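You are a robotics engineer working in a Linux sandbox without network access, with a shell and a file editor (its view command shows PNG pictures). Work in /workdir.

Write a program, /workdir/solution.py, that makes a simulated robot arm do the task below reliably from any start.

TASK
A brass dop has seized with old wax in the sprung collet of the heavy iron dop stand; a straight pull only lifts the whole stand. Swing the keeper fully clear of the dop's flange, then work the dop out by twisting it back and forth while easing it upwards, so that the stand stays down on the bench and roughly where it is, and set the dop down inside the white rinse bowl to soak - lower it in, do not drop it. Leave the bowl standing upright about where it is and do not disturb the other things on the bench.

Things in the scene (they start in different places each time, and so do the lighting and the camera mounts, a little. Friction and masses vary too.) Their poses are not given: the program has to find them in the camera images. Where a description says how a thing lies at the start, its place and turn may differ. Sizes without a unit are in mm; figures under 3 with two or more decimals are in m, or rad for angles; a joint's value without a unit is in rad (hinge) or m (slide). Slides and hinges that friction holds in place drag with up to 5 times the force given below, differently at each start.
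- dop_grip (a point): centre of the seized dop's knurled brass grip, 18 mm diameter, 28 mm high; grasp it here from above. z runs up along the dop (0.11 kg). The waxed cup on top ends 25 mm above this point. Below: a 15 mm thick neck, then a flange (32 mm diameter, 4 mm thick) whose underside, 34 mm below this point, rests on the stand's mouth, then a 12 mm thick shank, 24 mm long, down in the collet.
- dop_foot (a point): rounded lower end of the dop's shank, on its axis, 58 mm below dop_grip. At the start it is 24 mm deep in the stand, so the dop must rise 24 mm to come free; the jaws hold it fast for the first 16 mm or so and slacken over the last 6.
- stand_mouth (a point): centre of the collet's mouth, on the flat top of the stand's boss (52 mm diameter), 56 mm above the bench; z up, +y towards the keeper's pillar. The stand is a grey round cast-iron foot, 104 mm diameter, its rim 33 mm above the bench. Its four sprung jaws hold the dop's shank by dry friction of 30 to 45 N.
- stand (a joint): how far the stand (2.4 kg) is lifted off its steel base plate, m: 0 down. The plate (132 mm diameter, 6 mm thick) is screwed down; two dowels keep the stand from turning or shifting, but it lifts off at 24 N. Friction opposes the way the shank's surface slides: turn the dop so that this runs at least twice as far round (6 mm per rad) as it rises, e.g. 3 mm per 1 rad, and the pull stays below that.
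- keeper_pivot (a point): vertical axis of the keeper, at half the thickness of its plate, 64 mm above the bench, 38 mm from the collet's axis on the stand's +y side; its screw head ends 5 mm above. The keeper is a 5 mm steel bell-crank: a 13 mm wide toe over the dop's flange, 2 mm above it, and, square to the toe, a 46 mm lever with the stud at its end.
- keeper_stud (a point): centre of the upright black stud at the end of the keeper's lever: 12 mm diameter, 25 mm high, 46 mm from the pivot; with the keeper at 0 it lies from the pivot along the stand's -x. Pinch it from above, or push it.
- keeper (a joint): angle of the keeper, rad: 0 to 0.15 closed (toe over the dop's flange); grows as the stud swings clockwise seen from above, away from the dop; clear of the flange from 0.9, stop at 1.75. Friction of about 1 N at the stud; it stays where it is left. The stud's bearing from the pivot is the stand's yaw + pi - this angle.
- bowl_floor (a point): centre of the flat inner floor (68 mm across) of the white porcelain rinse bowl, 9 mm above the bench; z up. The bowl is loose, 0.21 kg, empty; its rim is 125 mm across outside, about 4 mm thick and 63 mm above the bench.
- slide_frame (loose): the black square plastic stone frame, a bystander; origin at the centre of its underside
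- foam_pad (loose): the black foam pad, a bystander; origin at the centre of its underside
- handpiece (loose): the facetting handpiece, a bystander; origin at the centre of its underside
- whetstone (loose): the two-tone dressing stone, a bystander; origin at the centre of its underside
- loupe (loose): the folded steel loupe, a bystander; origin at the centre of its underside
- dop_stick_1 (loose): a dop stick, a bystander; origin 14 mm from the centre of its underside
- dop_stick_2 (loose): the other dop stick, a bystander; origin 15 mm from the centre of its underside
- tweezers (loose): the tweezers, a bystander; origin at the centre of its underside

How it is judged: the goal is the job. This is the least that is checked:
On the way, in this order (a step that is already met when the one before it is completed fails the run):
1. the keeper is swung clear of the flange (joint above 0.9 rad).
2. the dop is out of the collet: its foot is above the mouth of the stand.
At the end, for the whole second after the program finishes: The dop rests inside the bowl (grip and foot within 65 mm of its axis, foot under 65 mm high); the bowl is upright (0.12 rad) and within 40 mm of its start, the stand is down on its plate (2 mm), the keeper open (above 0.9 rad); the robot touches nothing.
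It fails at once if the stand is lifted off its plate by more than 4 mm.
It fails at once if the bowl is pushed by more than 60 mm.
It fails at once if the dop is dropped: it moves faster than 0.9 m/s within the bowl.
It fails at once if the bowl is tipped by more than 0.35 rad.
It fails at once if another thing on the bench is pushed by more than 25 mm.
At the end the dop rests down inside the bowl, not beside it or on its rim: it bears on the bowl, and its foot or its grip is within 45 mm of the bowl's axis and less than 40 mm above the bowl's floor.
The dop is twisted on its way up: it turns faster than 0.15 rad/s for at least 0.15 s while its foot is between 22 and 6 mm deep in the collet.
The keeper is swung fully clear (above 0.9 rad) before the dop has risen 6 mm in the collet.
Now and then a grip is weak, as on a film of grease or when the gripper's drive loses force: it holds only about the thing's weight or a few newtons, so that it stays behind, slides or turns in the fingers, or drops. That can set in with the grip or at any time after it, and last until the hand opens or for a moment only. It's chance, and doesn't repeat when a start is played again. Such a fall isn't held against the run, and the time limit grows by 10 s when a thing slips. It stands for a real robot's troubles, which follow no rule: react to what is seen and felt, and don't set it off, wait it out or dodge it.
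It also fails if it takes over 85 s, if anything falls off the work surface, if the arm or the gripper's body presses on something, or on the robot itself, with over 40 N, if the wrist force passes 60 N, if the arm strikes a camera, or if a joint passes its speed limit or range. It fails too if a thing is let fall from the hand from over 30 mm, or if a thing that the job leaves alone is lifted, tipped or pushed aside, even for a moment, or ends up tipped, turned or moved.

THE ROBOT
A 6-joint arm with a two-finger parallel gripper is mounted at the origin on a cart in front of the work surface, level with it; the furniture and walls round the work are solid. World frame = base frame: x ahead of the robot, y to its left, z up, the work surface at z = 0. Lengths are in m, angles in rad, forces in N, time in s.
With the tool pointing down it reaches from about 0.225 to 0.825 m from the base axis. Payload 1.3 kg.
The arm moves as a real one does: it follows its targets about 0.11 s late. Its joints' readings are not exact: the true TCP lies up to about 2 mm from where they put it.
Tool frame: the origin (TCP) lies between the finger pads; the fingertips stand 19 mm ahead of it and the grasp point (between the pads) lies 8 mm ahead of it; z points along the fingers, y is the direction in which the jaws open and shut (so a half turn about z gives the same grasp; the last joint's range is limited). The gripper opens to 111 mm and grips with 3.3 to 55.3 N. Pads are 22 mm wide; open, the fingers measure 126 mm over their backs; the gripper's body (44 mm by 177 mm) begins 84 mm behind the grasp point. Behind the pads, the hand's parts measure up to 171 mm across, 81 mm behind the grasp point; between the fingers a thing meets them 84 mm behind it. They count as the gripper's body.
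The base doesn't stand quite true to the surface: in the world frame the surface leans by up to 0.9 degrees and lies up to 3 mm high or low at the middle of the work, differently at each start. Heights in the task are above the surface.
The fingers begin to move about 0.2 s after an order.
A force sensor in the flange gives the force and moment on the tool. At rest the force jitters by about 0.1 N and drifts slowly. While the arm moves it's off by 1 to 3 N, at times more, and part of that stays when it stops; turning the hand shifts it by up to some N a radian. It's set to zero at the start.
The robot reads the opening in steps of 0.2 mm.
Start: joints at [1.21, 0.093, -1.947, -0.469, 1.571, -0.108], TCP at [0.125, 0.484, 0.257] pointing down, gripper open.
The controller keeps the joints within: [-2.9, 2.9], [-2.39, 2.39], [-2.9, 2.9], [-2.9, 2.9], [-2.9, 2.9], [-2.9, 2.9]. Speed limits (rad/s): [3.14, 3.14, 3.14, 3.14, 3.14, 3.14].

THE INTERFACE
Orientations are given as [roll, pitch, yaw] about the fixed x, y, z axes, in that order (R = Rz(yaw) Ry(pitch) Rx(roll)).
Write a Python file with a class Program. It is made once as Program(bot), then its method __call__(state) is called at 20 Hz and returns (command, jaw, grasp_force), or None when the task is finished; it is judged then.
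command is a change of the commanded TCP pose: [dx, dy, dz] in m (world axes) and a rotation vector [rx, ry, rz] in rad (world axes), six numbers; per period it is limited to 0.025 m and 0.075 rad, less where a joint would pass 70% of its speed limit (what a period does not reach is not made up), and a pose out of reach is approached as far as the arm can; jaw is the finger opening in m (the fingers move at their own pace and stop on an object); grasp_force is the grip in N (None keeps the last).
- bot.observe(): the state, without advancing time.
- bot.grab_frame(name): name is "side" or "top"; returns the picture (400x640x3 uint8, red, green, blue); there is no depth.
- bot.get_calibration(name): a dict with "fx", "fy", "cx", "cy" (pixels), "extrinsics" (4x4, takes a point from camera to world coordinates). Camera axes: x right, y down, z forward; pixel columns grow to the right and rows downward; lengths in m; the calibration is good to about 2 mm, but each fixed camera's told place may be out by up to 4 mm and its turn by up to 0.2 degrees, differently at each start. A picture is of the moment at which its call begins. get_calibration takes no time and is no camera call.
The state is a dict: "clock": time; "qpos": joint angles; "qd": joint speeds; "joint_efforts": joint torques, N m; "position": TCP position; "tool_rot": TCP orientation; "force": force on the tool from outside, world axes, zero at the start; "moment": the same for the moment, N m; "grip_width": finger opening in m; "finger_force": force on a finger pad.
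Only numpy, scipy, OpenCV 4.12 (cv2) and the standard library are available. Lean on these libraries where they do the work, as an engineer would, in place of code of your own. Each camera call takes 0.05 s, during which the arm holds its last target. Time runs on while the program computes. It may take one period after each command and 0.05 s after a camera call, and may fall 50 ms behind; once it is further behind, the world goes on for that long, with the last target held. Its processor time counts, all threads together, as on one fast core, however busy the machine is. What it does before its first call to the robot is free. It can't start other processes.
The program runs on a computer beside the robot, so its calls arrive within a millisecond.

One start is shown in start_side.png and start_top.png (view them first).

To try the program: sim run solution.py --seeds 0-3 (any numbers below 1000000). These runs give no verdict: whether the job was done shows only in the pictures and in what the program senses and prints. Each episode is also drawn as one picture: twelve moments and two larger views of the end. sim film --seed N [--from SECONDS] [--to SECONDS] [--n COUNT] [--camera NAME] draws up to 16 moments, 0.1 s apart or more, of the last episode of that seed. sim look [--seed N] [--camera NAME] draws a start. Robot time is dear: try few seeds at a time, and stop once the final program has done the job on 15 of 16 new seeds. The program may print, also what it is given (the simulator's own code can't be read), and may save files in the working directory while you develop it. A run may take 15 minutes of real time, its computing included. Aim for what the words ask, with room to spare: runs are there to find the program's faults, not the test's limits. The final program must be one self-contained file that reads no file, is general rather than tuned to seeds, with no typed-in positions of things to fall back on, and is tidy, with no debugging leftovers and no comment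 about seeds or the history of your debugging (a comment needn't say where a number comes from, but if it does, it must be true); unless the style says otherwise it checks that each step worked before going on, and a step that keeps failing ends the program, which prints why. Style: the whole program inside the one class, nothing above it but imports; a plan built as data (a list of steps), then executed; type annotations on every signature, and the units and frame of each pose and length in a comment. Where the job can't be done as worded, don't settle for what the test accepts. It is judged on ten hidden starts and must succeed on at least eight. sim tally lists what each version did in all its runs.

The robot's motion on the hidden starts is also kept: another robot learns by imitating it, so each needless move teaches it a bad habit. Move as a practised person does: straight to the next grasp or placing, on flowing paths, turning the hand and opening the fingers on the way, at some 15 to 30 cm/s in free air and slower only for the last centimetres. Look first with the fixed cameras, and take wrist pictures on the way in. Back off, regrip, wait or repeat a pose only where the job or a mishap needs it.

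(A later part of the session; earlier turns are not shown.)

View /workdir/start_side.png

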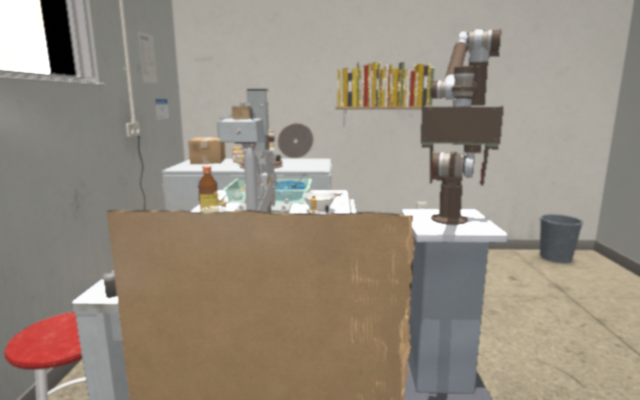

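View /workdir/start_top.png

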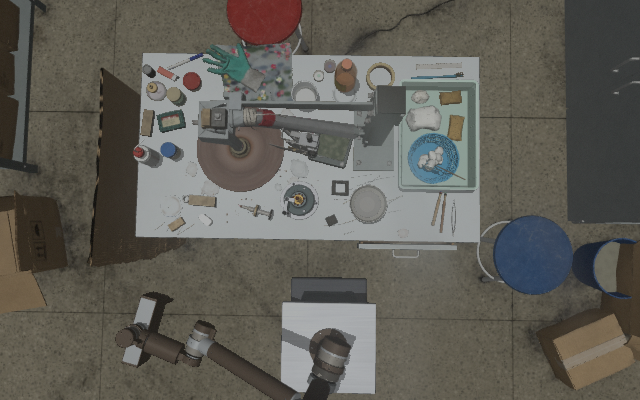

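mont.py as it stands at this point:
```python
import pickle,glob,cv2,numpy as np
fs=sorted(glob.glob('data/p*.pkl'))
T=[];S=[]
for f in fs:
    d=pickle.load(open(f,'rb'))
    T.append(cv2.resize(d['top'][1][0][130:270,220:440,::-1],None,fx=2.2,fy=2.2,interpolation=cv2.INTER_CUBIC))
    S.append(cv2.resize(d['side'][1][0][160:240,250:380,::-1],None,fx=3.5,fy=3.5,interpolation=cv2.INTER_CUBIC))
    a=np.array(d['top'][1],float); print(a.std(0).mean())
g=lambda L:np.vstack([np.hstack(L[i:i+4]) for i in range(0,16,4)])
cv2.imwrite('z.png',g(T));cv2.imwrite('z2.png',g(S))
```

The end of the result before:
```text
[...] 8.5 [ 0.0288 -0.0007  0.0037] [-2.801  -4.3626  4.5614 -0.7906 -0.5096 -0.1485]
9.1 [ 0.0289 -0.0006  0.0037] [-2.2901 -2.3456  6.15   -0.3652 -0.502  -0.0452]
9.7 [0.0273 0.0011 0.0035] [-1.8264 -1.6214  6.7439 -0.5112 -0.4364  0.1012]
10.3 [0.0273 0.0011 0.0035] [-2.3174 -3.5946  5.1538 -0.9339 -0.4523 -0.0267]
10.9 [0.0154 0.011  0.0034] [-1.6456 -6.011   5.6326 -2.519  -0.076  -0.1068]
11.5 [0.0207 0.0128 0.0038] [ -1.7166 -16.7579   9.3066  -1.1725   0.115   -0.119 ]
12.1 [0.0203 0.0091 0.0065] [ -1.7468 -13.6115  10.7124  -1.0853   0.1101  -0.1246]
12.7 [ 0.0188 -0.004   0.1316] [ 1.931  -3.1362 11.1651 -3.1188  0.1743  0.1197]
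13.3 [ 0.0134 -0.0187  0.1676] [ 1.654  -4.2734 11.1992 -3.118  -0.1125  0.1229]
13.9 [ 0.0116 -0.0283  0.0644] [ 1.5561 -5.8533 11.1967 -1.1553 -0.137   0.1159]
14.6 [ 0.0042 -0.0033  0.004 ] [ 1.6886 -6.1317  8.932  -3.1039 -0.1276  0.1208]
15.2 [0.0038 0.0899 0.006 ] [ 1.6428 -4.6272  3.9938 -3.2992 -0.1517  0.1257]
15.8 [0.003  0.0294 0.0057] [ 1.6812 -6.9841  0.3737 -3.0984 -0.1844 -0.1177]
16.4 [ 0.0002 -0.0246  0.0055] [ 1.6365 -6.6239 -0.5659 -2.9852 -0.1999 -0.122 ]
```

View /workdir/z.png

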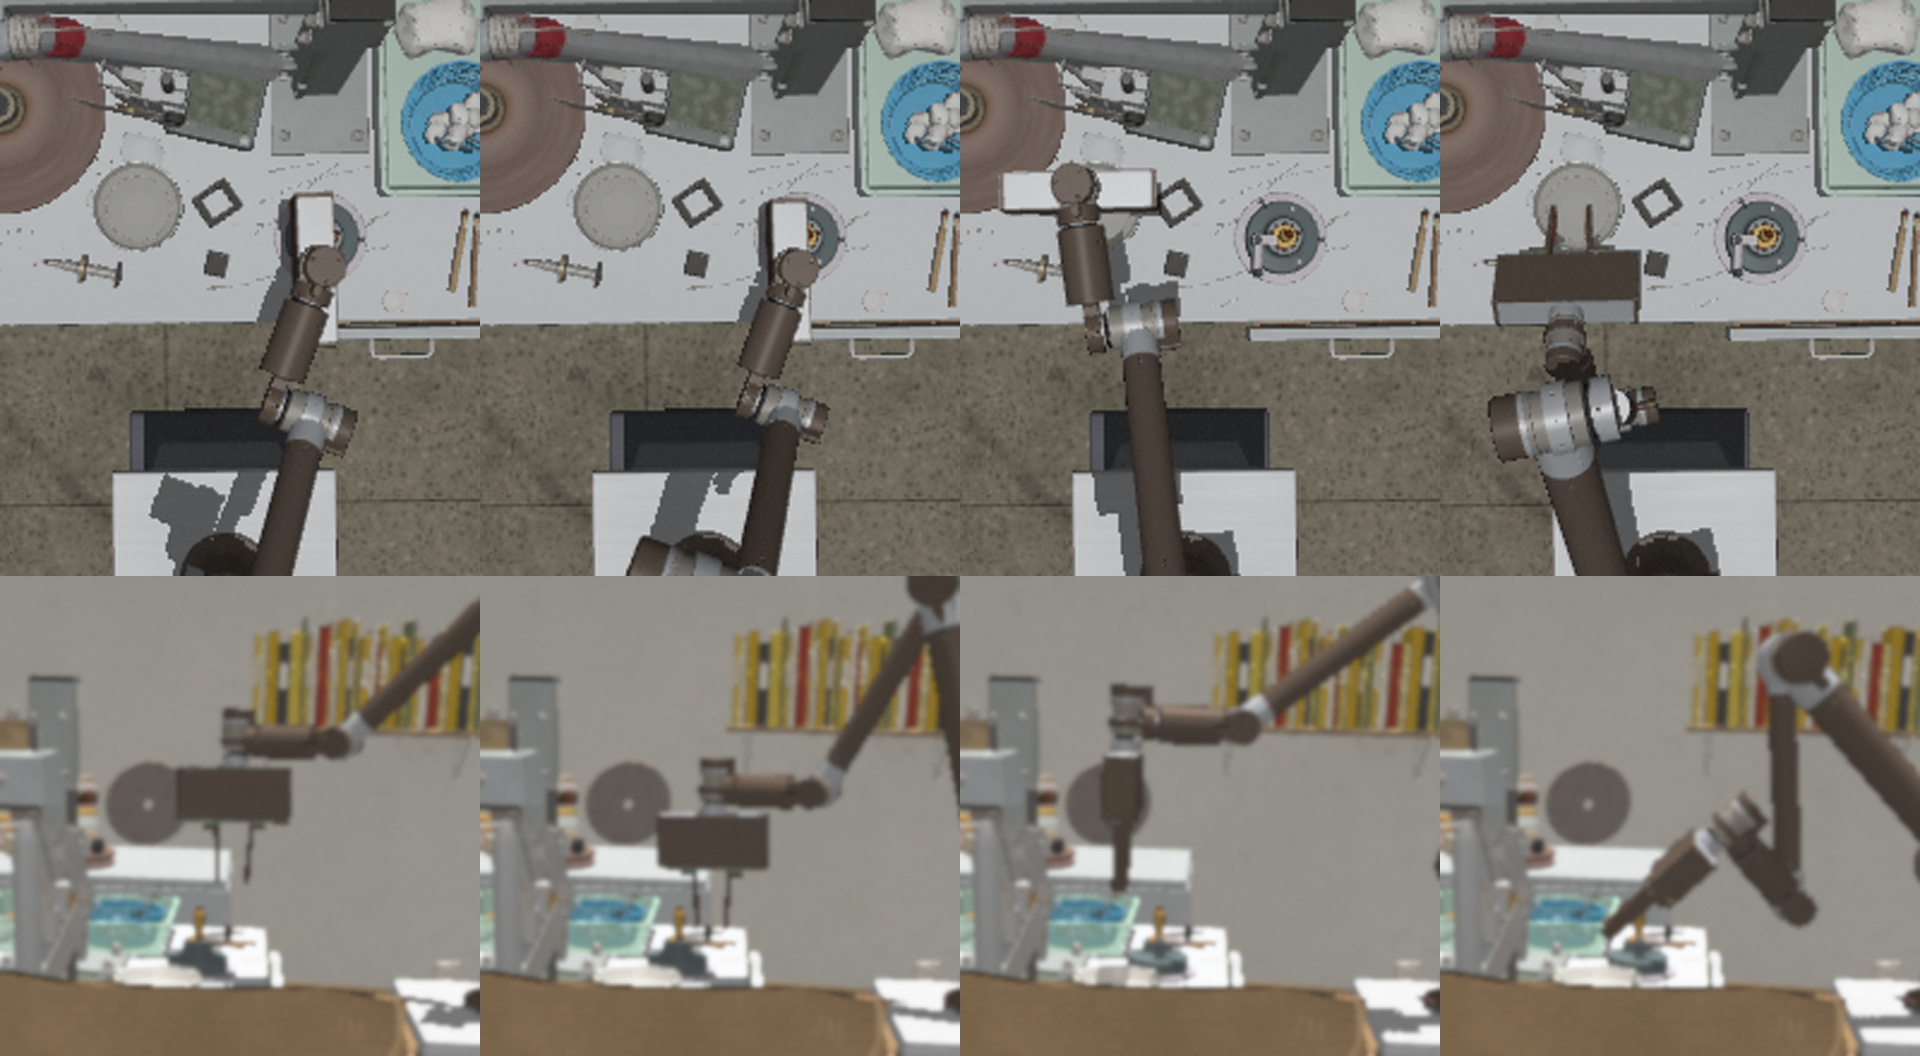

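```bash
cd /workdir; cat > kin.py <<'E'
import pickle,numpy as np
from scipy.spatial.transform import Rotation as Rot
from scipy.optimize import least_squares
def fk(q,p):
    h,a2,a3,d4,d5,d6,a1=p
    Ry=lambda a:Rot.from_rotvec([0,a,0]).as_matrix();Rz=lambda a:Rot.from_rotvec([0,0,a]).as_matrix();Rx=lambda a:Rot.from_rotvec([a,0,0]).as_matrix()
    R=Rz(q[0]);x=R@[a1,d4,h];pts=[x]
    R=R@Ry(q[1]);x=x+R@[0,0,a2];pts.append(x)
    R=R@Ry(-q[2]);x=x+R@[0,0,a3];pts.append(x)
    R=R@Ry(q[3]);x=x+R@[0,0,d5];pts.append(x)
    R=R@Ry(-np.pi/2)@Rx(q[4]-np.pi/2)@Rx(np.pi)@Rz(q[5]);x=x+R@[0,0,d6]
    return x,R,pts
def ik(x,R,q0,p):
    def r(q):
        a,b,_=fk(q,p);return np.r_[a-x,.3*Rot.from_matrix(b@R.T).as_rotvec()]
    return least_squares(r,q0,method='lm').x
if __name__=='__main__':
    np.set_printoptions(precision=4,suppress=True,linewidth=220)
    L=pickle.load(open('/workdir/data/ex.pkl','rb'))[0]
    s=least_squares(lambda p:np.concatenate([fk(l['qpos'],p)[0]-l['position'] for l in L[::5]]),[.2,.4,.4,0,.15,.25,0]);p=s.x
    print(p,abs(s.fun).max(),max(Rot.from_matrix(fk(l['qpos'],p)[1]@Rot.from_euler('xyz',l['tool_rot']).as_matrix().T).magnitude() for l in L[::5]))
    x0,R0,_=fk([1.21,0.093,-1.947,-0.469,1.571,-0.108],p);print(x0,Rot.from_matrix(R0).as_euler('xyz'))
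    for l in L[::4]:
        x=l['cmd']-L[0]['cmd']+x0;R=l['R']@L[0]['R'].T@R0
        print('%.1f'%l['clock'],l['tag'],((l['qpos']-ik(x,R,l['qpos'],p))*1e3).round(1),((l['position']-x)*1e3).round(1),l['qd'].round(2))
E
python3 kin.py
```

```text
[0.2061 0.4106 0.3373 0.0537 0.1582 0.2049 0.    ] 1.1468465066499789e-10 8.763069391124666e-16
[0.1252 0.4841 0.2575] [-3.1414  0.0002  1.318 ]
0.0  [-3.9 11.4 -1.3 10.  -5.9  0.4] [ 2.3 -2.8 -7.8] [ 0.   -0.01  0.03 -0.03  0.02 -0.  ]
0.7  [-3.9 11.4 -0.8 10.1 -6.   0.4] [ 2.4 -2.6 -7.6] [-0.   -0.    0.   -0.01  0.   -0.  ]
0.9  [-3.9 11.3 -0.6  9.9 -5.9  0.4] [ 2.4 -2.5 -7.4] [ 0.  0. -0.  0.  0.  0.]
1.1 go [10.  26.3 19.7 16.  -6.1 17.5] [-1.8  5.6 -6.5] [-0.    0.    0.    0.    0.01 -0.06]
1.3 go [58.2 56.2 71.1 21.4  0.1 62.7] [-16.9  30.2   2.5] [-0.17 -0.29 -0.38 -0.08  0.04 -0.32]
1.5 go [106.3  80.6  98.3  23.3   2.  117.5] [-26.2  48.1   5.9] [-0.55 -0.48 -0.59 -0.13  0.1  -0.68]
1.7 go [166.   86.7  99.1  16.5   3.1 180.7] [-32.5  62.2   8.5] [-0.94 -0.58 -0.65 -0.09  0.01 -1.13]
1.9 go [223.4  56.8  72.8  17.2   1.9 236.9] [-34.9  70.4  10.2] [-1.34 -0.47 -0.52 -0.06  0.02 -1.55]
2.1 go [249.7 -11.4  30.8  40.1  -3.4 264.1] [-35.4  74.1  11. ] [-1.51 -0.09 -0.26 -0.16 -0.03 -1.71]
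2.3 go [215.  -85.1 -16.   58.5  -7.3 227.8] [-33.   70.8  13. ] [-1.4   0.36  0.01 -0.33 -0.   -1.62]
2.5 go [ 138.5 -104.2  -57.7   46.6  -10.4  157.2] [-31.1  55.5   7.5] [-0.98  0.59  0.29 -0.3   0.06 -1.13]
2.7 go [ 80.4 -83.4 -60.7  24.4  -6.4  90.3] [-23.3  39.9   5.4] [-0.59  0.5   0.34 -0.15  0.07 -0.7 ]
2.9 go [ 35.1 -45.8 -37.9  11.1  -7.1  36.5] [-13.6  19.6   2.6] [-0.26  0.28  0.22 -0.05 -0.01 -0.33]
3.1 go [ 10.9 -17.3 -14.4   4.2  -2.8   8.9] [-5.3  6.5  1. ] [-0.02  0.04  0.03 -0.02  0.02 -0.03]
3.3 go [ 10.3 -13.9 -12.    2.5  -0.8   8.1] [-4.   6.2  0.8] [ 0.    0.01  0.01 -0.01  0.    0.  ]
3.5 go [ 10.4 -13.9 -10.5   3.5  -0.1   8.5] [-3.5  6.2  1.3] [ 0.    0.    0.   -0.   -0.    0.02]
3.8 go [ 10.4 -31.2   6.5  32.8   0.3   9.7] [-1.5  5.5 11. ] [ 0.    0.08  0.   -0.15  0.    0.  ]
4.0 go [ 10.4 -48.8  17.   60.3   0.3   9.9] [-0.9  5.3 18.3] [-0.    0.22 -0.15 -0.37  0.    0.  ]
4.2 go [ 10.4 -54.9  15.3  65.1   0.3   9.9] [-0.9  5.3 19.2] [-0.    0.3  -0.16 -0.45 -0.   -0.  ]
4.4 go [ 10.4 -42.6   6.2  44.7   0.3   9.9] [-0.9  5.3 13.7] [ 0.    0.26 -0.11 -0.37  0.   -0.  ]
4.6 go [ 10.4 -16.6  -6.1   8.    0.3   9.9] [-1.7  5.6  4. ] [ 0.    0.1  -0.06 -0.14  0.   -0.  ]
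4.8 go [ 10.4 -10.6 -10.9  -2.3   0.3  10.1] [-2.5  5.9  1.5] [ 0.    0.   -0.01 -0.   -0.   -0.01]
5.0 go [ 10.4 -10.6 -12.   -2.5   0.3  10.1] [-2.9  6.1  1.1] [ 0. -0. -0. -0.  0. -0.]
5.3 pinch [ 10.4 -10.7 -12.5  -2.5   0.5  10.1] [-3.1  6.2  1. ] [-0. -0. -0.  0.  0.  0.]
5.5 pinch [  9.8 -10.6 -12.6  -2.5   0.5  10.1] [-3.3  6.   0.9] [-0.  0.  0. -0.  0.  0.]
5.7 pinch [ 12.7  -8.   -9.9 -11.   16.6   9.5] [0.8 9.2 2.1] [ 0.04  0.01  0.   -0.   -0.07 -0.05]
5.9 pinch [ 12.2  -8.   -9.9 -10.9  18.2   9.7] [0.9 9.4 2.1] [ 0.   -0.    0.    0.   -0.01  0.  ]
6.1 pinch [ 12.2  -7.9  -9.9 -10.8  18.2   9.7] [0.9 9.4 2. ] [-0. -0.  0. -0.  0. -0.]
6.3 pinch [ 12.2  -8.   -9.9 -10.9  18.2   9.7] [0.9 9.4 2.1] [ 0. -0. -0.  0. -0. -0.]
6.5 pinch [ 12.2  -7.9  -9.9 -10.8  18.2   9.7] [0.9 9.4 2. ] [-0. -0. -0. -0. -0.  0.]
6.7 comply [ 11.7  -8.8 -11.3 -11.4  18.2   9.2] [0.4 9.4 2.1] [-0. -0. -0.  0. -0. -0.]
6.9 comply [ 10.5 -11.1 -15.5 -12.6  17.7   8.9] [-1.3  9.3  1.9] [ 0.01  0.01  0.01  0.01 -0.02  0.01]
7.1 comply [ 10.7 -11.7 -16.7 -12.3  16.   14.8] [-1.9  9.3  1.7] [ 0.    0.    0.01  0.01 -0.01  0.1 ]
7.3 comply [ 14.1 -12.1 -15.   -7.1   8.4  19.8] [-2.4  9.4  1.5] [-0.   -0.    0.01  0.03  0.01 -0.04]
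7.5 comply [ 14.7 -11.9 -13.9  -4.3   6.7  15.4] [-2.5  9.3  1.4] [ 0.01 -0.    0.    0.01 -0.02  0.  ]
7.7 comply [ 14.7 -12.  -13.9  -4.1   6.7  15.3] [-2.5  9.3  1.4] [-0.   -0.    0.    0.    0.01  0.01]
7.9 comply [ 14.7 -12.  -13.9  -4.1   6.6  15.4] [-2.5  9.3  1.4] [ 0. -0. -0. -0. -0. -0.]
8.1 comply [ 14.6 -12.  -13.9  -4.1   6.7  15.3] [-2.5  9.3  1.4] [-0.  0.  0. -0.  0.  0.]
8.3 steps [ 15.3 -10.3 -11.1  -3.    7.1  16.2] [-1.5  9.3  1.4] [-0.01 -0.   -0.    0.    0.02 -0.01]
8.5 steps [ 14.9 -10.4 -11.2  -2.9   7.7  15.5] [-1.5  9.3  1.4] [-0.  0.  0.  0.  0.  0.]
8.7 steps [ 15.  -10.4 -11.2  -3.    7.6  15.5] [-1.5  9.3  1.4] [-0.  0.  0.  0.  0. -0.]
8.9 steps [ 14.  -12.  -13.9  -4.1   7.7  14.7] [-2.5  9.3  1.4] [-0. -0.  0. -0. -0.  0.]
9.1 steps [ 14.1 -12.  -13.9  -4.    7.6  14.7] [-2.5  9.3  1.4] [ 0.  0. -0.  0.  0.  0.]
9.3 steps [ 13.2 -13.7 -16.7  -5.2   7.6  13.8] [-3.5  9.3  1.4] [-0. -0. -0. -0.  0. -0.]
9.5 steps [ 13.2 -13.  -15.4  -3.4   5.7  13.8] [-3.4  8.8  1.3] [-0.    0.   -0.    0.    0.01  0.  ]
9.7 steps [ 13.1 -13.  -15.2  -3.2   5.5  13.8] [-3.4  8.7  1.3] [ 0. -0.  0.  0. -0.  0.]
9.9 steps [ 14.  -11.3 -12.5  -2.2   5.6  14.7] [-2.4  8.7  1.2] [ 0.  0. -0.  0.  0.  0.]
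10.1 steps [ 14.  -11.3 -12.5  -2.2   5.6  14.7] [-2.4  8.7  1.2] [ 0.  0. -0. -0. -0. -0.]
10.3 steps [ 13.9 -11.3 -12.5  -2.2   5.6  14.7] [-2.4  8.7  1.2] [ 0.  0. -0.  0.  0. -0.]
10.5 leave [ 14.  -11.3 -12.5  -2.2   5.5  14.7] [-2.4  8.7  1.2] [-0. -0.  0. -0.  0. -0.]
10.7 leave [ 12.2  -8.9 -14.1   1.6  -3.8  13.9] [-5.   6.8 -0.9] [ 0.    0.01  0.05 -0.03 -0.2  -0.  ]
10.9 leave [ 10.9  -9.3 -13.1   0.3  -9.1  11.8] [-4.7  5.  -0.2] [-0.01  0.   -0.04  0.04  0.02 -0.01]
11.1 leave [ 10.3  -7.1 -14.1  -2.2  -9.4  10.8] [-5.   4.8 -1.2] [-0.   -0.01  0.02 -0.02  0.01 -0.  ]
11.3 leave [ 10.3  30.  -28.2 -49.3  -6.3  10.8] [ -5.5   5.6 -14.9] [ 0.   -0.14  0.01  0.25  0.01 -0.  ]
11.5 leave [ 10.6  51.7 -41.8 -85.9  -4.8  11. ] [ -4.6   5.7 -24.3] [-0.   -0.37  0.15  0.52  0.   -0.  ]
11.7 leave [ 10.8  47.  -49.1 -89.8  -4.7  11.1] [ -4.2   5.6 -25.8] [-0.   -0.4   0.23  0.62 -0.   -0.  ]
11.9 leave [ 10.6  24.2 -41.2 -60.5  -4.8  10.9] [ -4.1   5.5 -18.2] [-0.   -0.28  0.21  0.48 -0.   -0.  ]
12.1 leave [  9.4  -3.5 -19.9 -12.4  -4.    7.2] [-4.5  5.3 -5. ] [-0.   -0.1   0.09  0.19  0.02 -0.  ]
12.3 leave [ -9.6 -13.5 -14.4   3.2  -4.5 -52.3] [-7.5 -2.6 -0.8] [ 0.03  0.    0.02  0.   -0.01  0.28]
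12.5 leave [ -36.8  -22.   -17.     8.6   -4.3 -120.9] [-11.8 -13.9   1. ] [ 0.21 -0.    0.03 -0.    0.1   0.77]
12.7 leave [ -49.9  -31.7  -21.5   12.2   -3.8 -177.3] [-14.4 -19.7   2.9] [ 0.3   0.07  0.07 -0.04  0.01  1.18]
12.9 leave [ -57.7  -37.4  -27.7   12.2   -2.3 -213.8] [-15.7 -23.9   3.1] [ 0.37  0.12  0.11 -0.04 -0.    1.47]
13.1 leave [ -59.1  -41.6  -34.1   10.1    0.8 -227.6] [-15.9 -25.6   3.2] [ 0.4   0.16  0.16 -0.04  0.    1.61]
13.3 leave [ -54.2  -43.1  -38.5    6.2    2.1 -217.6] [-15.1 -25.1   3.2] [ 0.38  0.19  0.2  -0.01 -0.02  1.59]
13.5 leave [ -44.6  -40.8  -38.7    1.8    2.3 -185.4] [-13.2 -22.1   3.4] [ 0.32  0.19  0.22 -0.   -0.03  1.41]
13.7 leave [ -31.1  -34.8  -33.2   -4.1    2.1 -135.4] [ -9.8 -16.3   4.2] [ 0.25  0.16  0.2   0.02 -0.01  1.11]
13.9 leave [-12.3 -25.6 -22.5  -3.1   8.1 -72.3] [-7.2 -5.6  4.1] [0.19 0.11 0.14 0.03 0.03 0.7 ]
14.1 leave [  4.5 -15.3  -9.1  -0.1   8.5  -5.1] [-4.3  3.6  4.2] [ 0.06  0.04  0.05  0.01 -0.04  0.24]
14.3 leave [ 9.8 -9.1 -5.1  1.   3.4 11.6] [-3.5  5.5  2.4] [ 0.01  0.02  0.    0.   -0.01  0.01]
14.6 tilt [11.1 -4.4 15.7 39.1  2.6 11.5] [-2.9  6.1  2.7] [ 0.01  0.    0.    0.   -0.01  0.  ]
14.8 tilt [  9.   -4.5  68.2 131.6   7.6   9.9] [1.4 6.6 8.9] [ 0.02 -0.   -0.36 -0.67 -0.05  0.02]
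15.0 tilt [  7.4 -27.2  97.3 216.8  12.1   9.9] [ 3.   6.9 13.3] [ 0.04  0.08 -0.58 -1.28 -0.09  0.02]
15.2 tilt [  6.7 -70.5  98.  280.2  14.3  11.8] [ 3.9  7.  14.7] [ 0.05  0.34 -0.65 -1.77 -0.12  0.02]
15.4 tilt [   7.3 -114.7   71.5  297.    13.1   14.8] [ 4.2  7.2 14. ] [ 0.06  0.66 -0.51 -1.99 -0.14 -0.  ]
15.6 tilt [   9.7 -121.3   34.5  245.9    7.9   18.5] [ 3.7  7.3 11.4] [ 0.06  0.82 -0.27 -1.78 -0.13 -0.03]
15.8 tilt [ 13.3 -80.1  10.8 143.7  -0.5  17.9] [2.3 7.3 7.4] [ 0.04  0.63 -0.06 -1.16 -0.09 -0.03]
16.0 tilt [ 17.2 -18.3   6.1  31.3  -9.4  15. ] [0.8 7.2 3. ] [ 0.01  0.22 -0.   -0.38 -0.03 -0.01]
16.2 tilt [ 18.2  -3.8   1.8   2.4 -12.5  13.3] [-1.1  6.7  2. ] [ 0.    0.   -0.03 -0.03 -0.01 -0.  ]
16.4 tilt [ 18.1  -3.7  -2.4   0.7 -13.   12.9] [-2.5  6.3  1.4] [-0.    0.   -0.01 -0.   -0.   -0.  ]
```

```bash
cd /workdir; cat > solution.py <<'E'
from typing import Any, Callable, Generator, Optional

import cv2
import numpy as np
from scipy.optimize import least_squares
from scipy.spatial.transform import Rotation


class Program:
    """Swing the keeper open, twist the dop out of its stand and lay it in the rinse bowl.

    Units are m, rad, N and s, and everything is in the world frame unless a comment says otherwise.
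    A place on the bench is a complex number x + iy.  A hand pose is [x, y, z, yaw, lean]: the grasp
    point between the pads, the bearing of the tool's x axis, and the turn about the jaw axis that
    leans the hand over towards that bearing (0 points straight down).
    """

    Motion = Generator[np.ndarray, None, bool]  # yields a hand pose each period, returns success

    # The robot
    PERIOD = 0.05  # s
    START_POSE = (0.125, 0.484, 0.249, 1.318, 0.0)  # hand pose that the controller holds at the start
    GRASP_AHEAD = 0.008  # m, TCP to grasp point along the tool's z
    SHOULDER_OFFSET = 0.054  # m, how far the arm's plane passes beside the base axis
    WRIST_RANGE = 2.7  # rad, the part of the last joint's range that is used
    TRAVEL_SPEED = 0.28  # m/s
    NEAR_SPEED = 0.08  # m/s, for the last centimetres
    TURN_SPEED = 1.3  # rad/s
    GIVE = 3e-5  # m per N and period, how the hand yields sideways to what it holds

    # The things: heights above the bench, other lengths along the thing itself, m
    PIVOT_OFFSET = 0.038
    LEVER = 0.046
    STUD_WIDTH = 0.012
    STUD_GRASP_Z = 0.087
    GRIP_WIDTH = 0.018
    GRIP_Z = 0.090
    GRIP_TO_FOOT = 0.058
    SHANK_RADIUS = 0.006
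    SHANK_DEPTH = 0.024
    BOWL_FLOOR_Z = 0.009
    BOWL_RADIUS = 0.0625

    # The work
    OPENING = 0.046  # m, between the pads on the way to a grasp
    OVER_DOP_Z = 0.142  # m, grasp point's height at which the fingertips clear the seated dop
    CARRY_Z = 0.168  # m, grasp point's height at which the held dop clears the stud and the bowl
    KEEPER_OPEN = 1.45  # rad
    STROKE = 0.85  # rad, half of a twisting stroke
    PULL = 15.0  # N, upward pull while twisting; the stand lifts at 24
    TIGHT = 0.09  # N m, least twisting torque of a dop that the collet holds fast
    GRID = 0.002  # m, cell of the overhead map of the bench

    def __init__(self, bot: Any) -> None:
        self.bot = bot
        self.state: dict = {}
        self.pose = np.array(self.START_POSE)  # commanded hand pose
        self.jaw = self.OPENING  # m, commanded opening
        self.squeeze = 8.0  # N, commanded grip
        self.bias = np.zeros(3)  # N, force reading of the unloaded hand
        self.trouble = ""  # why the last step failed
        self.risen = 0.0  # m, how far the dop has come up in the collet
        self.shift = 0j  # m, from where the camera puts a thing to where the hand finds it
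        # Each step checks its own result; "then" and "else" name the step that follows.
        self.plan: list[dict] = [
            {"name": "survey", "do": self.survey, "tries": 3, "then": "pinch stud", "else": "survey"},
            {"name": "pinch stud", "do": self.pinch_stud, "tries": 4, "then": "swing keeper", "else": None},
            {"name": "swing keeper", "do": self.swing_keeper, "tries": 4, "then": "grasp dop", "else": None},
            {"name": "grasp dop", "do": self.grasp_dop, "tries": 5, "then": "twist out", "else": None},
            {"name": "twist out", "do": self.twist_out, "tries": 5, "then": "lay in bowl", "else": None},
            {"name": "lay in bowl", "do": self.lay_in_bowl, "tries": 3, "then": "withdraw", "else": None},
            {"name": "withdraw", "do": self.withdraw, "tries": 3, "then": None, "else": None},
        ]
        self.motion = self.execute()

    def __call__(self, state: dict) -> Optional[tuple[np.ndarray, float, float]]:
        self.state = state
        pose = next(self.motion, None)
        if pose is None:
            return None
        (old_p, old_r), (new_p, new_r) = self.tcp(self.pose), self.tcp(pose)
        self.pose = np.array(pose)
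        return np.r_[new_p - old_p, (new_r * old_r.inv()).as_rotvec()], self.jaw, self.squeeze

    def execute(self) -> Motion:
        steps = {step["name"]: step for step in self.plan}
        step = self.plan[0]
        while step:
            if step["tries"] == 0:
                print(f"Giving up at '{step['name']}': {self.trouble}.")
                return False
            step["tries"] -= 1
            worked = yield from step["do"]()
            if not worked:
                print(f"'{step['name']}' failed: {self.trouble}.")
            step = steps.get(step["then" if worked else "else"])
        print("The dop lies in the bowl.")
        return True

    def check(self, good: bool, trouble: str) -> bool:
        if not good:
            self.trouble = trouble
        return bool(good)

    # ---------------------------------------------------------------- steps

    def survey(self) -> Motion:
        """Find the stand, its keeper and the bowl in the top camera."""
        self.camera = self.bot.get_calibration("top")
        self.first_picture = picture = self.bot.grab_frame("top")
        stand = self.find_stand(picture)
        bowl = self.find_bowl(picture, stand[0]) if stand else None
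        if bowl is None:
            yield self.pose
            return self.check(False, "the stand or the bowl is not to be seen")
        self.stand, self.stand_yaw, self.keeper = stand
        self.bowl = bowl
        return True

    def pinch_stud(self) -> Motion:
        """Come down over the stud with the jaws along the lever, and close on it."""
        stud, yaw = self.stud_grasp(self.keeper)
        self.jaw = self.OPENING
        path = [(self.at(stud, self.OVER_DOP_Z + 0.015, yaw), self.TRAVEL_SPEED),
                (self.at(stud, self.STUD_GRASP_Z + 0.02, yaw), 0.15),
                (self.at(stud, self.STUD_GRASP_Z, yaw), self.NEAR_SPEED)]
        if not (yield from self.glide(path, self.bumped)):
            return self.check(False, "a finger met something on the way down to the stud")
        yield from self.close(20.0)
        return self.check(self.holds(self.STUD_WIDTH), "the fingers did not close on the stud")

    def swing_keeper(self) -> Motion:
        """Lead the stud round the pivot, yielding along the lever; its arc shows where the stand truly is."""
        pivot, pose = self.pivot(), self.pose
        give = complex(*pose[:2]) - self.stud_grasp(self.keeper)[0]
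        sweep = self.KEEPER_OPEN - self.keeper
        angles = self.smooth(np.linspace(self.keeper, self.KEEPER_OPEN, int(sweep / 1.1 / self.PERIOD) + 2))
        normals, gaps = [], []
        for angle in np.r_[angles, [angles[-1]] * 3]:
            stud, yaw = self.stud_grasp(angle)
            grasp, jaw_axis = self.measured()
            along = np.array([jaw_axis.real, jaw_axis.imag])
            along *= np.sign(((grasp - pivot) / jaw_axis).real)
            give += self.GIVE * complex(*along) * self.beyond(self.force()[:2] @ along, 1.0)
            normals.append(along)
            gaps.append(np.array([(grasp - pivot).real, (grasp - pivot).imag]) @ along - self.LEVER)
            yield self.at(stud + give, pose[2], yaw)
        if not self.check(self.holds(self.STUD_WIDTH), "the stud slipped out of the fingers"):
            return False
        self.keeper = self.KEEPER_OPEN
        self.dbg = (np.array(normals), np.array(gaps))
        self.shift += complex(*np.linalg.lstsq(np.array(normals), np.array(gaps), rcond=None)[0])
        return True

    def grasp_dop(self) -> Motion:
        """Let go, hop over the waxed cup and close on the knurled grip."""
        yield from self.open(self.OPENING)
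        here, dop = complex(*self.pose[:2]), self.stand + self.shift
        yaw = float(np.clip(self.pose[3], -self.STROKE, self.STROKE))
        top, grip = self.OVER_DOP_Z + self.risen, self.GRIP_Z + self.risen
        path = [(self.at(here, top - 0.025, self.pose[3]), 0.18),
                (self.at(here + 0.3 * (dop - here), top, yaw), 0.18),
                (self.at(dop, top, yaw), 0.18),
                (self.at(dop, grip + 0.02, yaw), 0.12),
                (self.at(dop, grip, yaw), self.NEAR_SPEED)]
        if not (yield from self.glide(path, self.bumped)):
            return self.check(False, "a finger met something on the way down to the dop")
        yield from self.close(50.0)
        return self.check(self.holds(self.GRIP_WIDTH), "the fingers did not close on the dop's grip")

    def twist_out(self) -> Motion:
        """Twist to and fro, rising only while turning and only as fast as the pull allows."""
        pose = self.pose.copy()
        seat = self.state["position"][2] - self.risen  # m, TCP height with the dop right down
        way, rate = -np.copysign(1.0, pose[3]), 0.0  # rate in rad/s
        for _ in range(int(25.0 / self.PERIOD)):
            left = self.STROKE - way * pose[3]
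            if left < 0.01:
                way, left = -way, 2 * self.STROKE
            wanted = way * min(1.4, np.sqrt(2 * 6.0 * left))
            rate += np.clip(wanted - rate, -8.0 * self.PERIOD, 8.0 * self.PERIOD)
            force = self.force()
            pitch = np.clip(0.0025 + 0.0006 * (self.PULL + force[2]), -0.004, 0.004)  # m per rad
            pose[:2] += self.GIVE * self.beyond(force[:2], 2.0)
            pose[2] += pitch * abs(rate) * self.PERIOD
            pose[3] += rate * self.PERIOD
            yield pose
            self.risen = self.state["position"][2] - seat
            if self.risen > self.SHANK_DEPTH and force[2] > -5:
                return True
        return self.check(False, "the dop does not come up")

    def lay_in_bowl(self) -> Motion:
        """Carry the dop over, put its foot on the bowl's floor and let it swivel down in a light grip."""
        here, bowl = complex(*self.pose[:2]), self.bowl + self.shift
        # The hand leans outwards and a little towards the robot, where wrist and bench leave room.
        out = np.exp(1j * (np.angle(bowl) + np.copysign(2.0, (bowl - here).imag)))
        yaw = self.nearest_yaw(np.angle(out), 0.0)
        side = np.sign((out / np.exp(1j * yaw)).real)
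        floor = self.BOWL_FLOOR_Z
        path = [(self.at(here, self.CARRY_Z - 0.015, self.pose[3]), 0.12),
                (self.at(here + 0.15 * (bowl - here), self.CARRY_Z, self.pose[3]), 0.2),
                (self.at(bowl + 0.008 * out, self.CARRY_Z - 0.025, yaw, 0.7 * side), self.TRAVEL_SPEED),
                (self.at(bowl + 0.006 * out, floor + 0.056, yaw, 0.7 * side), 0.15)]
        yield from self.glide(path)
        self.squeeze = 4.0
        self.tare()
        path = [(self.at(bowl + 0.012 * out, floor + 0.044, yaw, 0.65 * side), 0.03),
                (self.at(bowl + 0.022 * out, floor + 0.028, yaw, 0.35 * side), 0.025)]
        yield from self.glide(path, lambda: self.force()[2] > 6.0)
        self.out = out
        return True

    def withdraw(self) -> Motion:
        yield from self.open(0.034)
        here, (z, yaw, lean) = complex(*self.pose[:2]), self.pose[2:]
        path = [(self.at(here + 0.01 * self.out, z + 0.06, yaw, lean), 0.15),
                (self.at(here + 0.06 * self.out, 0.16, yaw, lean), self.TRAVEL_SPEED)]
        yield from self.glide(path)
        return True

    # ---------------------------------------------------------------- geometry

    def pivot(self) -> complex:
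        return self.stand + self.shift + 1j * self.PIVOT_OFFSET * np.exp(1j * self.stand_yaw)

    def stud_grasp(self, angle: float) -> tuple[complex, float]:
        """The stud's place at this keeper angle, and the hand's yaw with the jaws along the lever."""
        stud = self.pivot() - self.LEVER * np.exp(1j * (self.stand_yaw - angle))
        yaw = self.nearest_yaw(self.stand_yaw + np.pi / 2, 1.0) - angle
        arm = np.angle(stud) - np.arcsin(self.SHOULDER_OFFSET / abs(stud))
        return stud, float(np.clip(yaw, arm - self.WRIST_RANGE, arm + self.WRIST_RANGE))

    @staticmethod
    def nearest_yaw(yaw: float, to: float) -> float:
        """The yaw that gives the same grasp and lies within a quarter turn of `to`."""
        return to + (yaw - to + np.pi / 2) % np.pi - np.pi / 2

    @staticmethod
    def at(place: complex, z: float, yaw: float, lean: float = 0.0) -> np.ndarray:
        return np.array([place.real, place.imag, z, yaw, lean])

    def tcp(self, pose: np.ndarray) -> tuple[np.ndarray, Rotation]:
        turn = Rotation.from_euler("xyz", [np.pi, pose[4], pose[3]])
        return pose[:3] - turn.apply([0.0, 0.0, self.GRASP_AHEAD]), turn

    def measured(self) -> tuple[complex, complex]:
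        """Place of the grasp point and direction of the jaw axis, as the joints read them."""
        turn = Rotation.from_euler("xyz", self.state["tool_rot"]).as_matrix()
        return complex(*(self.state["position"] + self.GRASP_AHEAD * turn[:, 2])[:2]), complex(*turn[:2, 1])

    # ---------------------------------------------------------------- moving and feeling

    @staticmethod
    def smooth(samples: np.ndarray) -> np.ndarray:
        """Round the corners of a path sampled once a period, and ease its start and stop."""
        window = np.hanning(9)[1:-1]
        padded = np.pad(samples, (len(window) - 2, len(window) - 1), "edge")
        return np.convolve(padded, window / window.sum(), "valid")

    def glide(self, path: list[tuple[np.ndarray, float]], stop: Optional[Callable[[], bool]] = None) -> Motion:
        """Flow through (hand pose, speed in m/s) waypoints; False if `stop` cut the move short."""
        poses = np.array([self.pose] + [pose for pose, _ in path])
        legs = np.diff(poses, axis=0)
        spans = np.maximum(np.linalg.norm(legs[:, :3], axis=1) / [speed for _, speed in path],
                           np.linalg.norm(legs[:, 3:], axis=1) / self.TURN_SPEED)
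        times = np.r_[0.0, np.cumsum(spans + 1e-6)]
        clock = np.linspace(0.0, times[-1], int(times[-1] / self.PERIOD) + 2)
        for pose in np.stack([self.smooth(np.interp(clock, times, axis)) for axis in poses.T], axis=1):
            if stop and stop():
                return False
            yield pose
        return True

    def open(self, width: float) -> Motion:
        """Open the fingers and wait until they are off what they held."""
        self.jaw = width
        enough = min(self.state["grip_width"] + 0.002, width - 0.002)
        for _ in range(20):
            if self.state["grip_width"] >= enough:
                break
            yield self.pose
        return True

    def close(self, squeeze: float) -> Motion:
        """Close lightly on a fixed thing, let it centre the hand, then take hold with `squeeze` N."""
        self.jaw, self.squeeze = 0.0, 8.0
        pose, touching = self.pose.copy(), 0
        for tick in range(30):
            if tick == 4:
                self.tare()
            if tick > 4:
                pose[:2] += self.GIVE * self.beyond(self.force()[:2], 1.5)
            touching += self.state["finger_force"] > 1.0 or self.state["grip_width"] < 0.003
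            if touching >= 2:
                self.squeeze = squeeze
            if touching >= 6:
                break
            yield pose
        return True

    def tare(self) -> None:
        self.bias = np.array(self.state["force"])

    def force(self) -> np.ndarray:
        return self.state["force"] - self.bias

    def bumped(self) -> bool:
        return bool(self.force()[2] > 10.0)

    def holds(self, width: float) -> bool:
        return bool(abs(self.state["grip_width"] - width) < 0.004)

    @staticmethod
    def beyond(value: np.ndarray, band: float) -> np.ndarray:
        return value - np.clip(value, -band, band)

    # ---------------------------------------------------------------- seeing

    def pixels(self, places: np.ndarray, z: float) -> np.ndarray:
        """Pixel (column, row) in the top picture of places at height z."""
        frame, camera = self.camera["extrinsics"], self.camera
        points = np.stack([places.real, places.imag, np.full(places.shape, z)], axis=-1)
        local = (points - frame[:3, 3]) @ frame[:3, :3]
        return (local[..., :2] / local[..., 2:] * [camera["fx"], camera["fy"]] + [camera["cx"], camera["cy"]]).astype("f4")

    def sample(self, picture: np.ndarray, places: np.ndarray, z: float) -> np.ndarray:
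        return cv2.remap(picture.astype("f4"), self.pixels(places, z), None, cv2.INTER_LINEAR)

    def bench_grid(self) -> np.ndarray:
        """Places of the overhead map's cells: the part of the bench within the arm's reach."""
        return np.arange(0.30, 0.66, self.GRID)[:, None] + 1j * np.arange(-0.52, 0.52, self.GRID)

    def ring_mean(self, image: np.ndarray, inner: float, outer: float, outward: bool = False) -> np.ndarray:
        """Mean of a map over a ring round each cell; of its outward part if it holds complex directions."""
        reach = int(outer / self.GRID) + 1
        steps = np.arange(-reach, reach + 1) * self.GRID
        offsets = steps[:, None] + 1j * steps
        ring = ((abs(offsets) >= inner) & (abs(offsets) <= outer)).astype("f4")
        ring /= ring.sum()
        if not outward:
            return cv2.filter2D(image, -1, ring)
        return (cv2.filter2D(image.real.copy(), -1, ring * np.cos(np.angle(offsets)))
                + cv2.filter2D(image.imag.copy(), -1, ring * np.sin(np.angle(offsets))))

    @staticmethod
    def brass(view: np.ndarray) -> np.ndarray:
        red, green, blue = cv2.split(view)
        return np.maximum((np.minimum(red, 1.2 * green) - blue) / (np.maximum(red, green) + 20) - 0.2, 0)

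    def find_stand(self, picture: np.ndarray) -> Optional[tuple[complex, float, float]]:
        """The collet's place, the stand's yaw and the keeper's angle: a brass spot in a dark disc."""
        grid = self.bench_grid()
        view = self.sample(picture, grid, 0.05)
        grey, brass = cv2.cvtColor(view, cv2.COLOR_RGB2GRAY) + 1, self.brass(view)
        spot = self.ring_mean(brass, 0.0, 0.016) - 2 * self.ring_mean(brass, 0.028, 0.05)
        dark = 1 - self.ring_mean(grey, 0.03, 0.047) / self.ring_mean(grey, 0.057, 0.072)
        score = spot.clip(0) * dark.clip(0)
        if score.max() < 0.012:
            return None
        centre = grid.flat[score.argmax()]
        # A first yaw: the one that puts the bright keeper and the black stud where they are seen.
        yaws = np.arange(-np.pi, np.pi, 0.04)
        turns, pivot = np.exp(1j * yaws)[:, None], 1j * self.PIVOT_OFFSET
        steel = np.array([0.016j, 0.022j, 0.028j, pivot - 0.011, pivot - 0.018, pivot - 0.025])
        studs = pivot - self.LEVER * np.exp(-1j * np.array([0.0, 0.075, 0.15]))
        bright = self.sample(picture, centre + turns * steel, 0.066).mean(axis=(1, 2))
        black = self.sample(picture, centre + turns * studs, 0.08).mean(axis=2).min(axis=1)
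        return self.fit_stand(picture, centre, yaws[np.argmax(bright - 0.3 * black)])

    def fit_stand(self, picture: np.ndarray, centre: complex, yaw: float) -> tuple[complex, float, float]:
        """Refine the stand's pose by drawing its parts over the picture, each in its best-fitting colour."""
        frame, camera = self.camera["extrinsics"], self.camera
        column, row = np.rint(self.pixels(np.array(centre), 0.05)).astype(int)
        columns, rows = np.mgrid[column - 26:column + 27, row - 26:row + 27].reshape(2, -1)
        rays = np.c_[(columns - camera["cx"]) / camera["fx"], (rows - camera["cy"]) / camera["fy"],
                     np.ones(len(rows))] @ frame[:3, :3].T
        slopes = (rays[:, 0] + 1j * rays[:, 1]) / rays[:, 2]
        ground = complex(*frame[:2, 3]) - slopes * frame[2, 3]  # where each pixel's ray meets z = 0
        blur = 1.3 * frame[2, 3] / camera["fx"]  # m, width of an edge in the picture

        def rod(a: complex, a_z: float, b: complex, b_z: float, radius: float) -> np.ndarray:
            """How much of each pixel a disc covers as it is swept from a to b."""
            start = ground + slopes * a_z - a
            run = start - (ground + slopes * b_z - b)
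            part = np.clip((start * run.conj()).real / (abs(run) ** 2 + 1e-12), 0, 1)
            return np.clip(0.5 + (radius - abs(start - part * run)) / blur, 0, 1)

        def keeper(c: complex, turn: float, angle: float) -> tuple[complex, complex, complex]:
            pivot, lever = c + 1j * self.PIVOT_OFFSET * np.exp(1j * turn), -np.exp(1j * (turn - angle))
            return pivot, pivot + self.LEVER * lever, pivot + 0.021j * lever

        def misfit(guess: np.ndarray) -> np.ndarray:
            c = complex(*guess[:2])
            pivot, stud, toe = keeper(c, *guess[2:])
            parts = [rod(c, 0.115, c, 0.115, 0.006), rod(c, 0.076, c, 0.11, 0.009),  # wax, grip
                     rod(stud, 0.067, stud, 0.091, 0.006), rod(pivot, 0.069, pivot, 0.069, 0.0055),  # stud, screw
                     np.maximum(rod(pivot, 0.066, stud, 0.066, 0.0055), rod(pivot, 0.066, toe, 0.066, 0.0065)),
                     rod(c, 0.06, c, 0.06, 0.016), rod(c, 0.06, c, 0.06, 0.0195),  # flange, old wax
                     rod(c, 0.056, c, 0.056, 0.024), rod(c, 0.04, c, 0.056, 0.0275),  # boss: top, side
                     rod(c, 0.01, c, 0.033, 0.052), np.ones(len(seen))]  # foot, background
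            cover = np.stack(parts, axis=1)
            cover[:, 1:] *= np.cumprod(1 - cover[:, :-1], axis=1)
            colours = np.linalg.solve(cover.T @ cover + 1e-3 * np.eye(len(parts)), cover.T @ seen)
            error = cover @ colours - seen
            return (2 * error - error.mean(axis=1, keepdims=True)).ravel()  # hue counts more than shade

        # Only the boss and the keeper are compared: the foot's outline is lost in its own shadow.
        pivot, stud, _ = keeper(centre, yaw, 0.07)
        near = rod(centre, 0.05, centre, 0.05, 0.034) + rod(pivot, 0.066, stud, 0.08, 0.014) > 0.5
        slopes, ground, seen = slopes[near], ground[near], picture[rows[near], columns[near]].astype(float)
        fit = least_squares(misfit, [centre.real, centre.imag, yaw, 0.07], x_scale=[0.001, 0.001, 0.03, 0.03],
                            loss="soft_l1", f_scale=15, max_nfev=8, ftol=1e-3).x
        return complex(*fit[:2]), fit[2], fit[3]

    def find_bowl(self, picture: np.ndarray, stand: complex) -> Optional[complex]:
        """The bowl's place: a disc of warmer tint than the bench, edged by a thin dark line."""
        grid = self.bench_grid()
        view = self.sample(picture, grid, 0.06)
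        grey = cv2.cvtColor(view, cv2.COLOR_RGB2GRAY) + 5
        warmth = cv2.GaussianBlur((view[..., 0] - view[..., 2]) / grey, (0, 0), 1)
        cooling = -(cv2.Sobel(warmth, -1, 0, 1) + 1j * cv2.Sobel(warmth, -1, 1, 0)) / 8
        line = np.minimum(cv2.morphologyEx(grey, cv2.MORPH_BLACKHAT, np.ones((5, 5))) / grey / 0.08, 1)
        rim = self.BOWL_RADIUS
        score = (self.ring_mean(cooling / np.maximum(abs(cooling), 0.006), rim - 0.0025, rim + 0.0025, outward=True)
                 + self.ring_mean(line, rim - 0.0045, rim - 0.0005) - self.ring_mean(line, 0.0, 0.05))
        score[abs(grid - stand) < 0.11] = 0
        if score.max() < 0.7:
            return None
        peak = (score - 0.8 * score.max()).clip(0) * (abs(grid - grid.flat[score.argmax()]) < 0.008)
        return complex(np.average(grid, weights=peak))
E
sed -i 's/\[np.pi, pose\[4\], pose\[3\]\]/[np.pi, pose[4], pose[3]]/' solution.py
cat > wrap.txt <<'E'

import pickle as _pk, time as _t
_Base=Program
class Program(_Base):
    def __init__(s,bot):
        super().__init__(bot); s.L=[]; s.tag=''; s.ev=[]; s.P=[]
        for st in s.plan: st['do']=s.wrap(st['name'],st['do'])
        g=bot.grab_frame
        class B:
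            observe=staticmethod(bot.observe); get_calibration=staticmethod(bot.get_calibration)
            @staticmethod
            def grab_frame(n):
                im=g(n); s.P.append((s.tag,im)); return im
        s.bot=B; s.fn='data/r%d.pkl'%(_t.time()*1000)
    def wrap(s,n,f):
        def g():
            s.tag=n; r=yield from f(); s.ev.append('%s@%.1f%s'%(n,s.state['clock'],'' if r else '!')); s.dump(); return r
        return g
    def dump(s):
        if s.tag in('survey','pinch stud','swing keeper','grasp dop'): return
        _pk.dump(dict(L=s.L,P=s.P,cam=s.camera,dbg=getattr(s,'dbg',None),stand=s.stand,yaw=s.stand_yaw,bowl=s.bowl,shift=s.shift),open(s.fn,'wb'))
    def fault(s,r): return r
    def __call__(s,state):
        r=super().__call__(state)
        if r is None:
            s.tag='end'; s.bot.grab_frame('top'); s.P.append(('side',s.bot.grab_frame('side'))); s.dump()
            print(s.fn,' '.join(s.ev)); print('stand',np.round(s.stand,3),'yaw %.2f'%s.stand_yaw,'bowl',np.round(s.bowl,3),'shift',np.round(s.shift*1e3,1)); return None
        r=s.fault(r)
        s.L.append(dict(state,tag=s.tag,pose=s.pose.copy(),tcp=s.tcp(s.pose)[0],bias=s.bias.copy(),jaw=r[1],sq=r[2],cmd=r[0]))
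        return r
E
cat > show.py <<'E'
import pickle,sys,glob,numpy as np
np.set_printoptions(precision=1,suppress=True,linewidth=220,floatmode='fixed')
f=sys.argv[1] if sys.argv[1][0]=='d' else sorted(glob.glob('data/r*.pkl'))[int(sys.argv[1])]
d=pickle.load(open(f,'rb')); a,b,n=float(sys.argv[2]),float(sys.argv[3]),int(sys.argv[4])
for l in [l for l in d['L'] if a<=l['clock']<=b][::n]:
    print('%.2f'%l['clock'],l['tag'][:5],l['position']*1e3,(l['position']-l['tcp'])*1e3,'yaw %.2f lean %.2f'%tuple(l['pose'][3:]),'F',l['force']-l['bias'],'Mz %.2f'%l['moment'][2],'w %.1f ff %.1f'%(l['grip_width']*1e3,l['finger_force']))
E
cat > plot.py <<'E'
import pickle,sys,glob,numpy as np,cv2
fs=sorted(glob.glob('data/r*.pkl'))[-int(sys.argv[1]):]
rows=[]
for f in fs:
    d=pickle.load(open(f,'rb'));L=d['L'];im=np.full((240,1400,3),255,'u1');T=max(22,L[-1]['clock'])
    t=np.array([l['clock'] for l in L])*1390/T
    for y in range(-20,21,10): cv2.line(im,(0,120-5*y),(1400,120-5*y),(220,)*3)
    for k in range(int(T)+1): cv2.putText(im,str(k),(int(k*1390/T),237),0,.35,(0,0,0))
    for i in range(1,len(L)):
        if L[i]['tag']!=L[i-1]['tag']: cv2.line(im,(int(t[i]),0),(int(t[i]),240),(150,)*3);cv2.putText(im,L[i]['tag'],(int(t[i])+2,10),0,.4,(0,0,0))
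    for fn,c in [(lambda l:(l['force']-l['bias'])[0],(150,150,255)),(lambda l:(l['force']-l['bias'])[1],(100,200,100)),(lambda l:(l['force']-l['bias'])[2],(255,0,0)),(lambda l:l['moment'][2]*50,(200,0,200)),(lambda l:l['grip_width']*1e3,(0,160,255)),(lambda l:(l['position'][2]-.1)*500,(0,0,0)),(lambda l:l['finger_force']/3,(200,200,0))]:
        cv2.polylines(im,[np.c_[t,[120-5*fn(l) for l in L]].astype('i4')],False,c,1,cv2.LINE_AA)
    c=d['cam'];E=c['extrinsics'];q=(np.array([d['bowl'].real,d['bowl'].imag,.04])-E[:3,3])@E[:3,:3];u,v=int(c['fx']*q[0]/q[2]+c['cx']),int(c['fy']*q[1]/q[2]+c['cy'])
    q=(np.array([d['stand'].real,d['stand'].imag,.04])-E[:3,3])@E[:3,:3];u2,v2=int(c['fx']*q[0]/q[2]+c['cx']),int(c['fy']*q[1]/q[2]+c['cy'])
    p=[x for n,x in d['P'] if x is not None and n=='end' or n=='survey']; p=p[1] if len(p)>1 else p[0]
    z=lambda u,v:cv2.resize(p[v-30:v+30,u-30:u+30,::-1],None,fx=4,fy=4,interpolation=cv2.INTER_CUBIC)
    rows.append(np.hstack([im,z(u,v),z(u2,v2)]))
cv2.imwrite('z.png',np.vstack(rows))
E
cat > dev.sh <<'E'
cat solution.py wrap.txt ${2:-/dev/null} > dev.py; sim run dev.py --seeds $1
E
cat > tv.py <<'E'
import pickle,glob,time,numpy as np
from solution import Program
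for f in sorted(glob.glob('data/p*.pkl')):
    p=Program(None); p.camera,im=pickle.load(open(f,'rb'))['top']; t=time.process_time()
    s=p.find_stand(im[0]); b=p.find_bowl(im[0],s[0]); print(np.round(s,4),np.round(b,4),round(time.process_time()-t,2))
E
OMP_NUM_THREADS=1 python3 tv.py; python3 -c "
from scipy.spatial.transform import Rotation as R
import numpy as np
print(R.from_euler('xyz',[np.pi,.5,0]).apply([0,0,1]))"
```

```text
[ 0.4451+0.1816j -0.5692+0.j      0.0899+0.j    ] (0.4808-0.096j) 0.56
[ 0.442 +0.2531j -0.2592+0.j      0.06  +0.j    ] (0.4503-0.1431j) 0.35
[0.441 -0.2161j 0.6393+0.j     0.1215+0.j    ] (0.4642+0.1844j) 0.35
[0.4801-0.1482j 0.1271+0.j     0.1198+0.j    ] (0.5248+0.111j) 0.38
[ 0.484 +0.1547j -0.5871+0.j      0.123 +0.j    ] (0.4685-0.1245j) 0.34
[ 0.4449-0.15j -0.3881+0.j    0.0535+0.j  ] (0.4553+0.3648j) 0.42
[ 0.4346-0.2277j -0.3099+0.j      0.1265+0.j    ] (0.4502+0.1605j) 0.38
[ 0.4765+0.1443j -0.1798+0.j      0.1563+0.j    ] (0.4457-0.1813j) 0.43
[0.4423+0.2969j 0.3887+0.j     0.0188+0.j    ] (0.4461-0.1768j) 0.38
[0.4442-0.2043j 0.452 +0.j     0.0757+0.j    ] (0.435+0.2524j) 0.34
[0.4666-0.1566j 0.3809+0.j     0.1185+0.j    ] (0.4517+0.176j) 0.34
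[ 0.4312+0.2129j -0.6519+0.j      0.0462+0.j    ] (0.4883-0.1304j) 0.37
[ 0.443 -0.2492j -0.449 +0.j      0.0224+0.j    ] (0.441+0.1929j) 0.35
[0.4816+0.061j 0.5583+0.j    0.0785+0.j   ] (0.4451-0.2314j) 0.37
[ 0.4396-0.1385j -0.3491+0.j      0.0702+0.j    ] (0.4824+0.198j) 0.32
[ 0.4966+0.1642j -0.6336+0.j      0.1502+0.j    ] (0.4426-0.221j) 0.42
[-4.79425539e-01 -1.22464680e-16 -8.77582562e-01]
```

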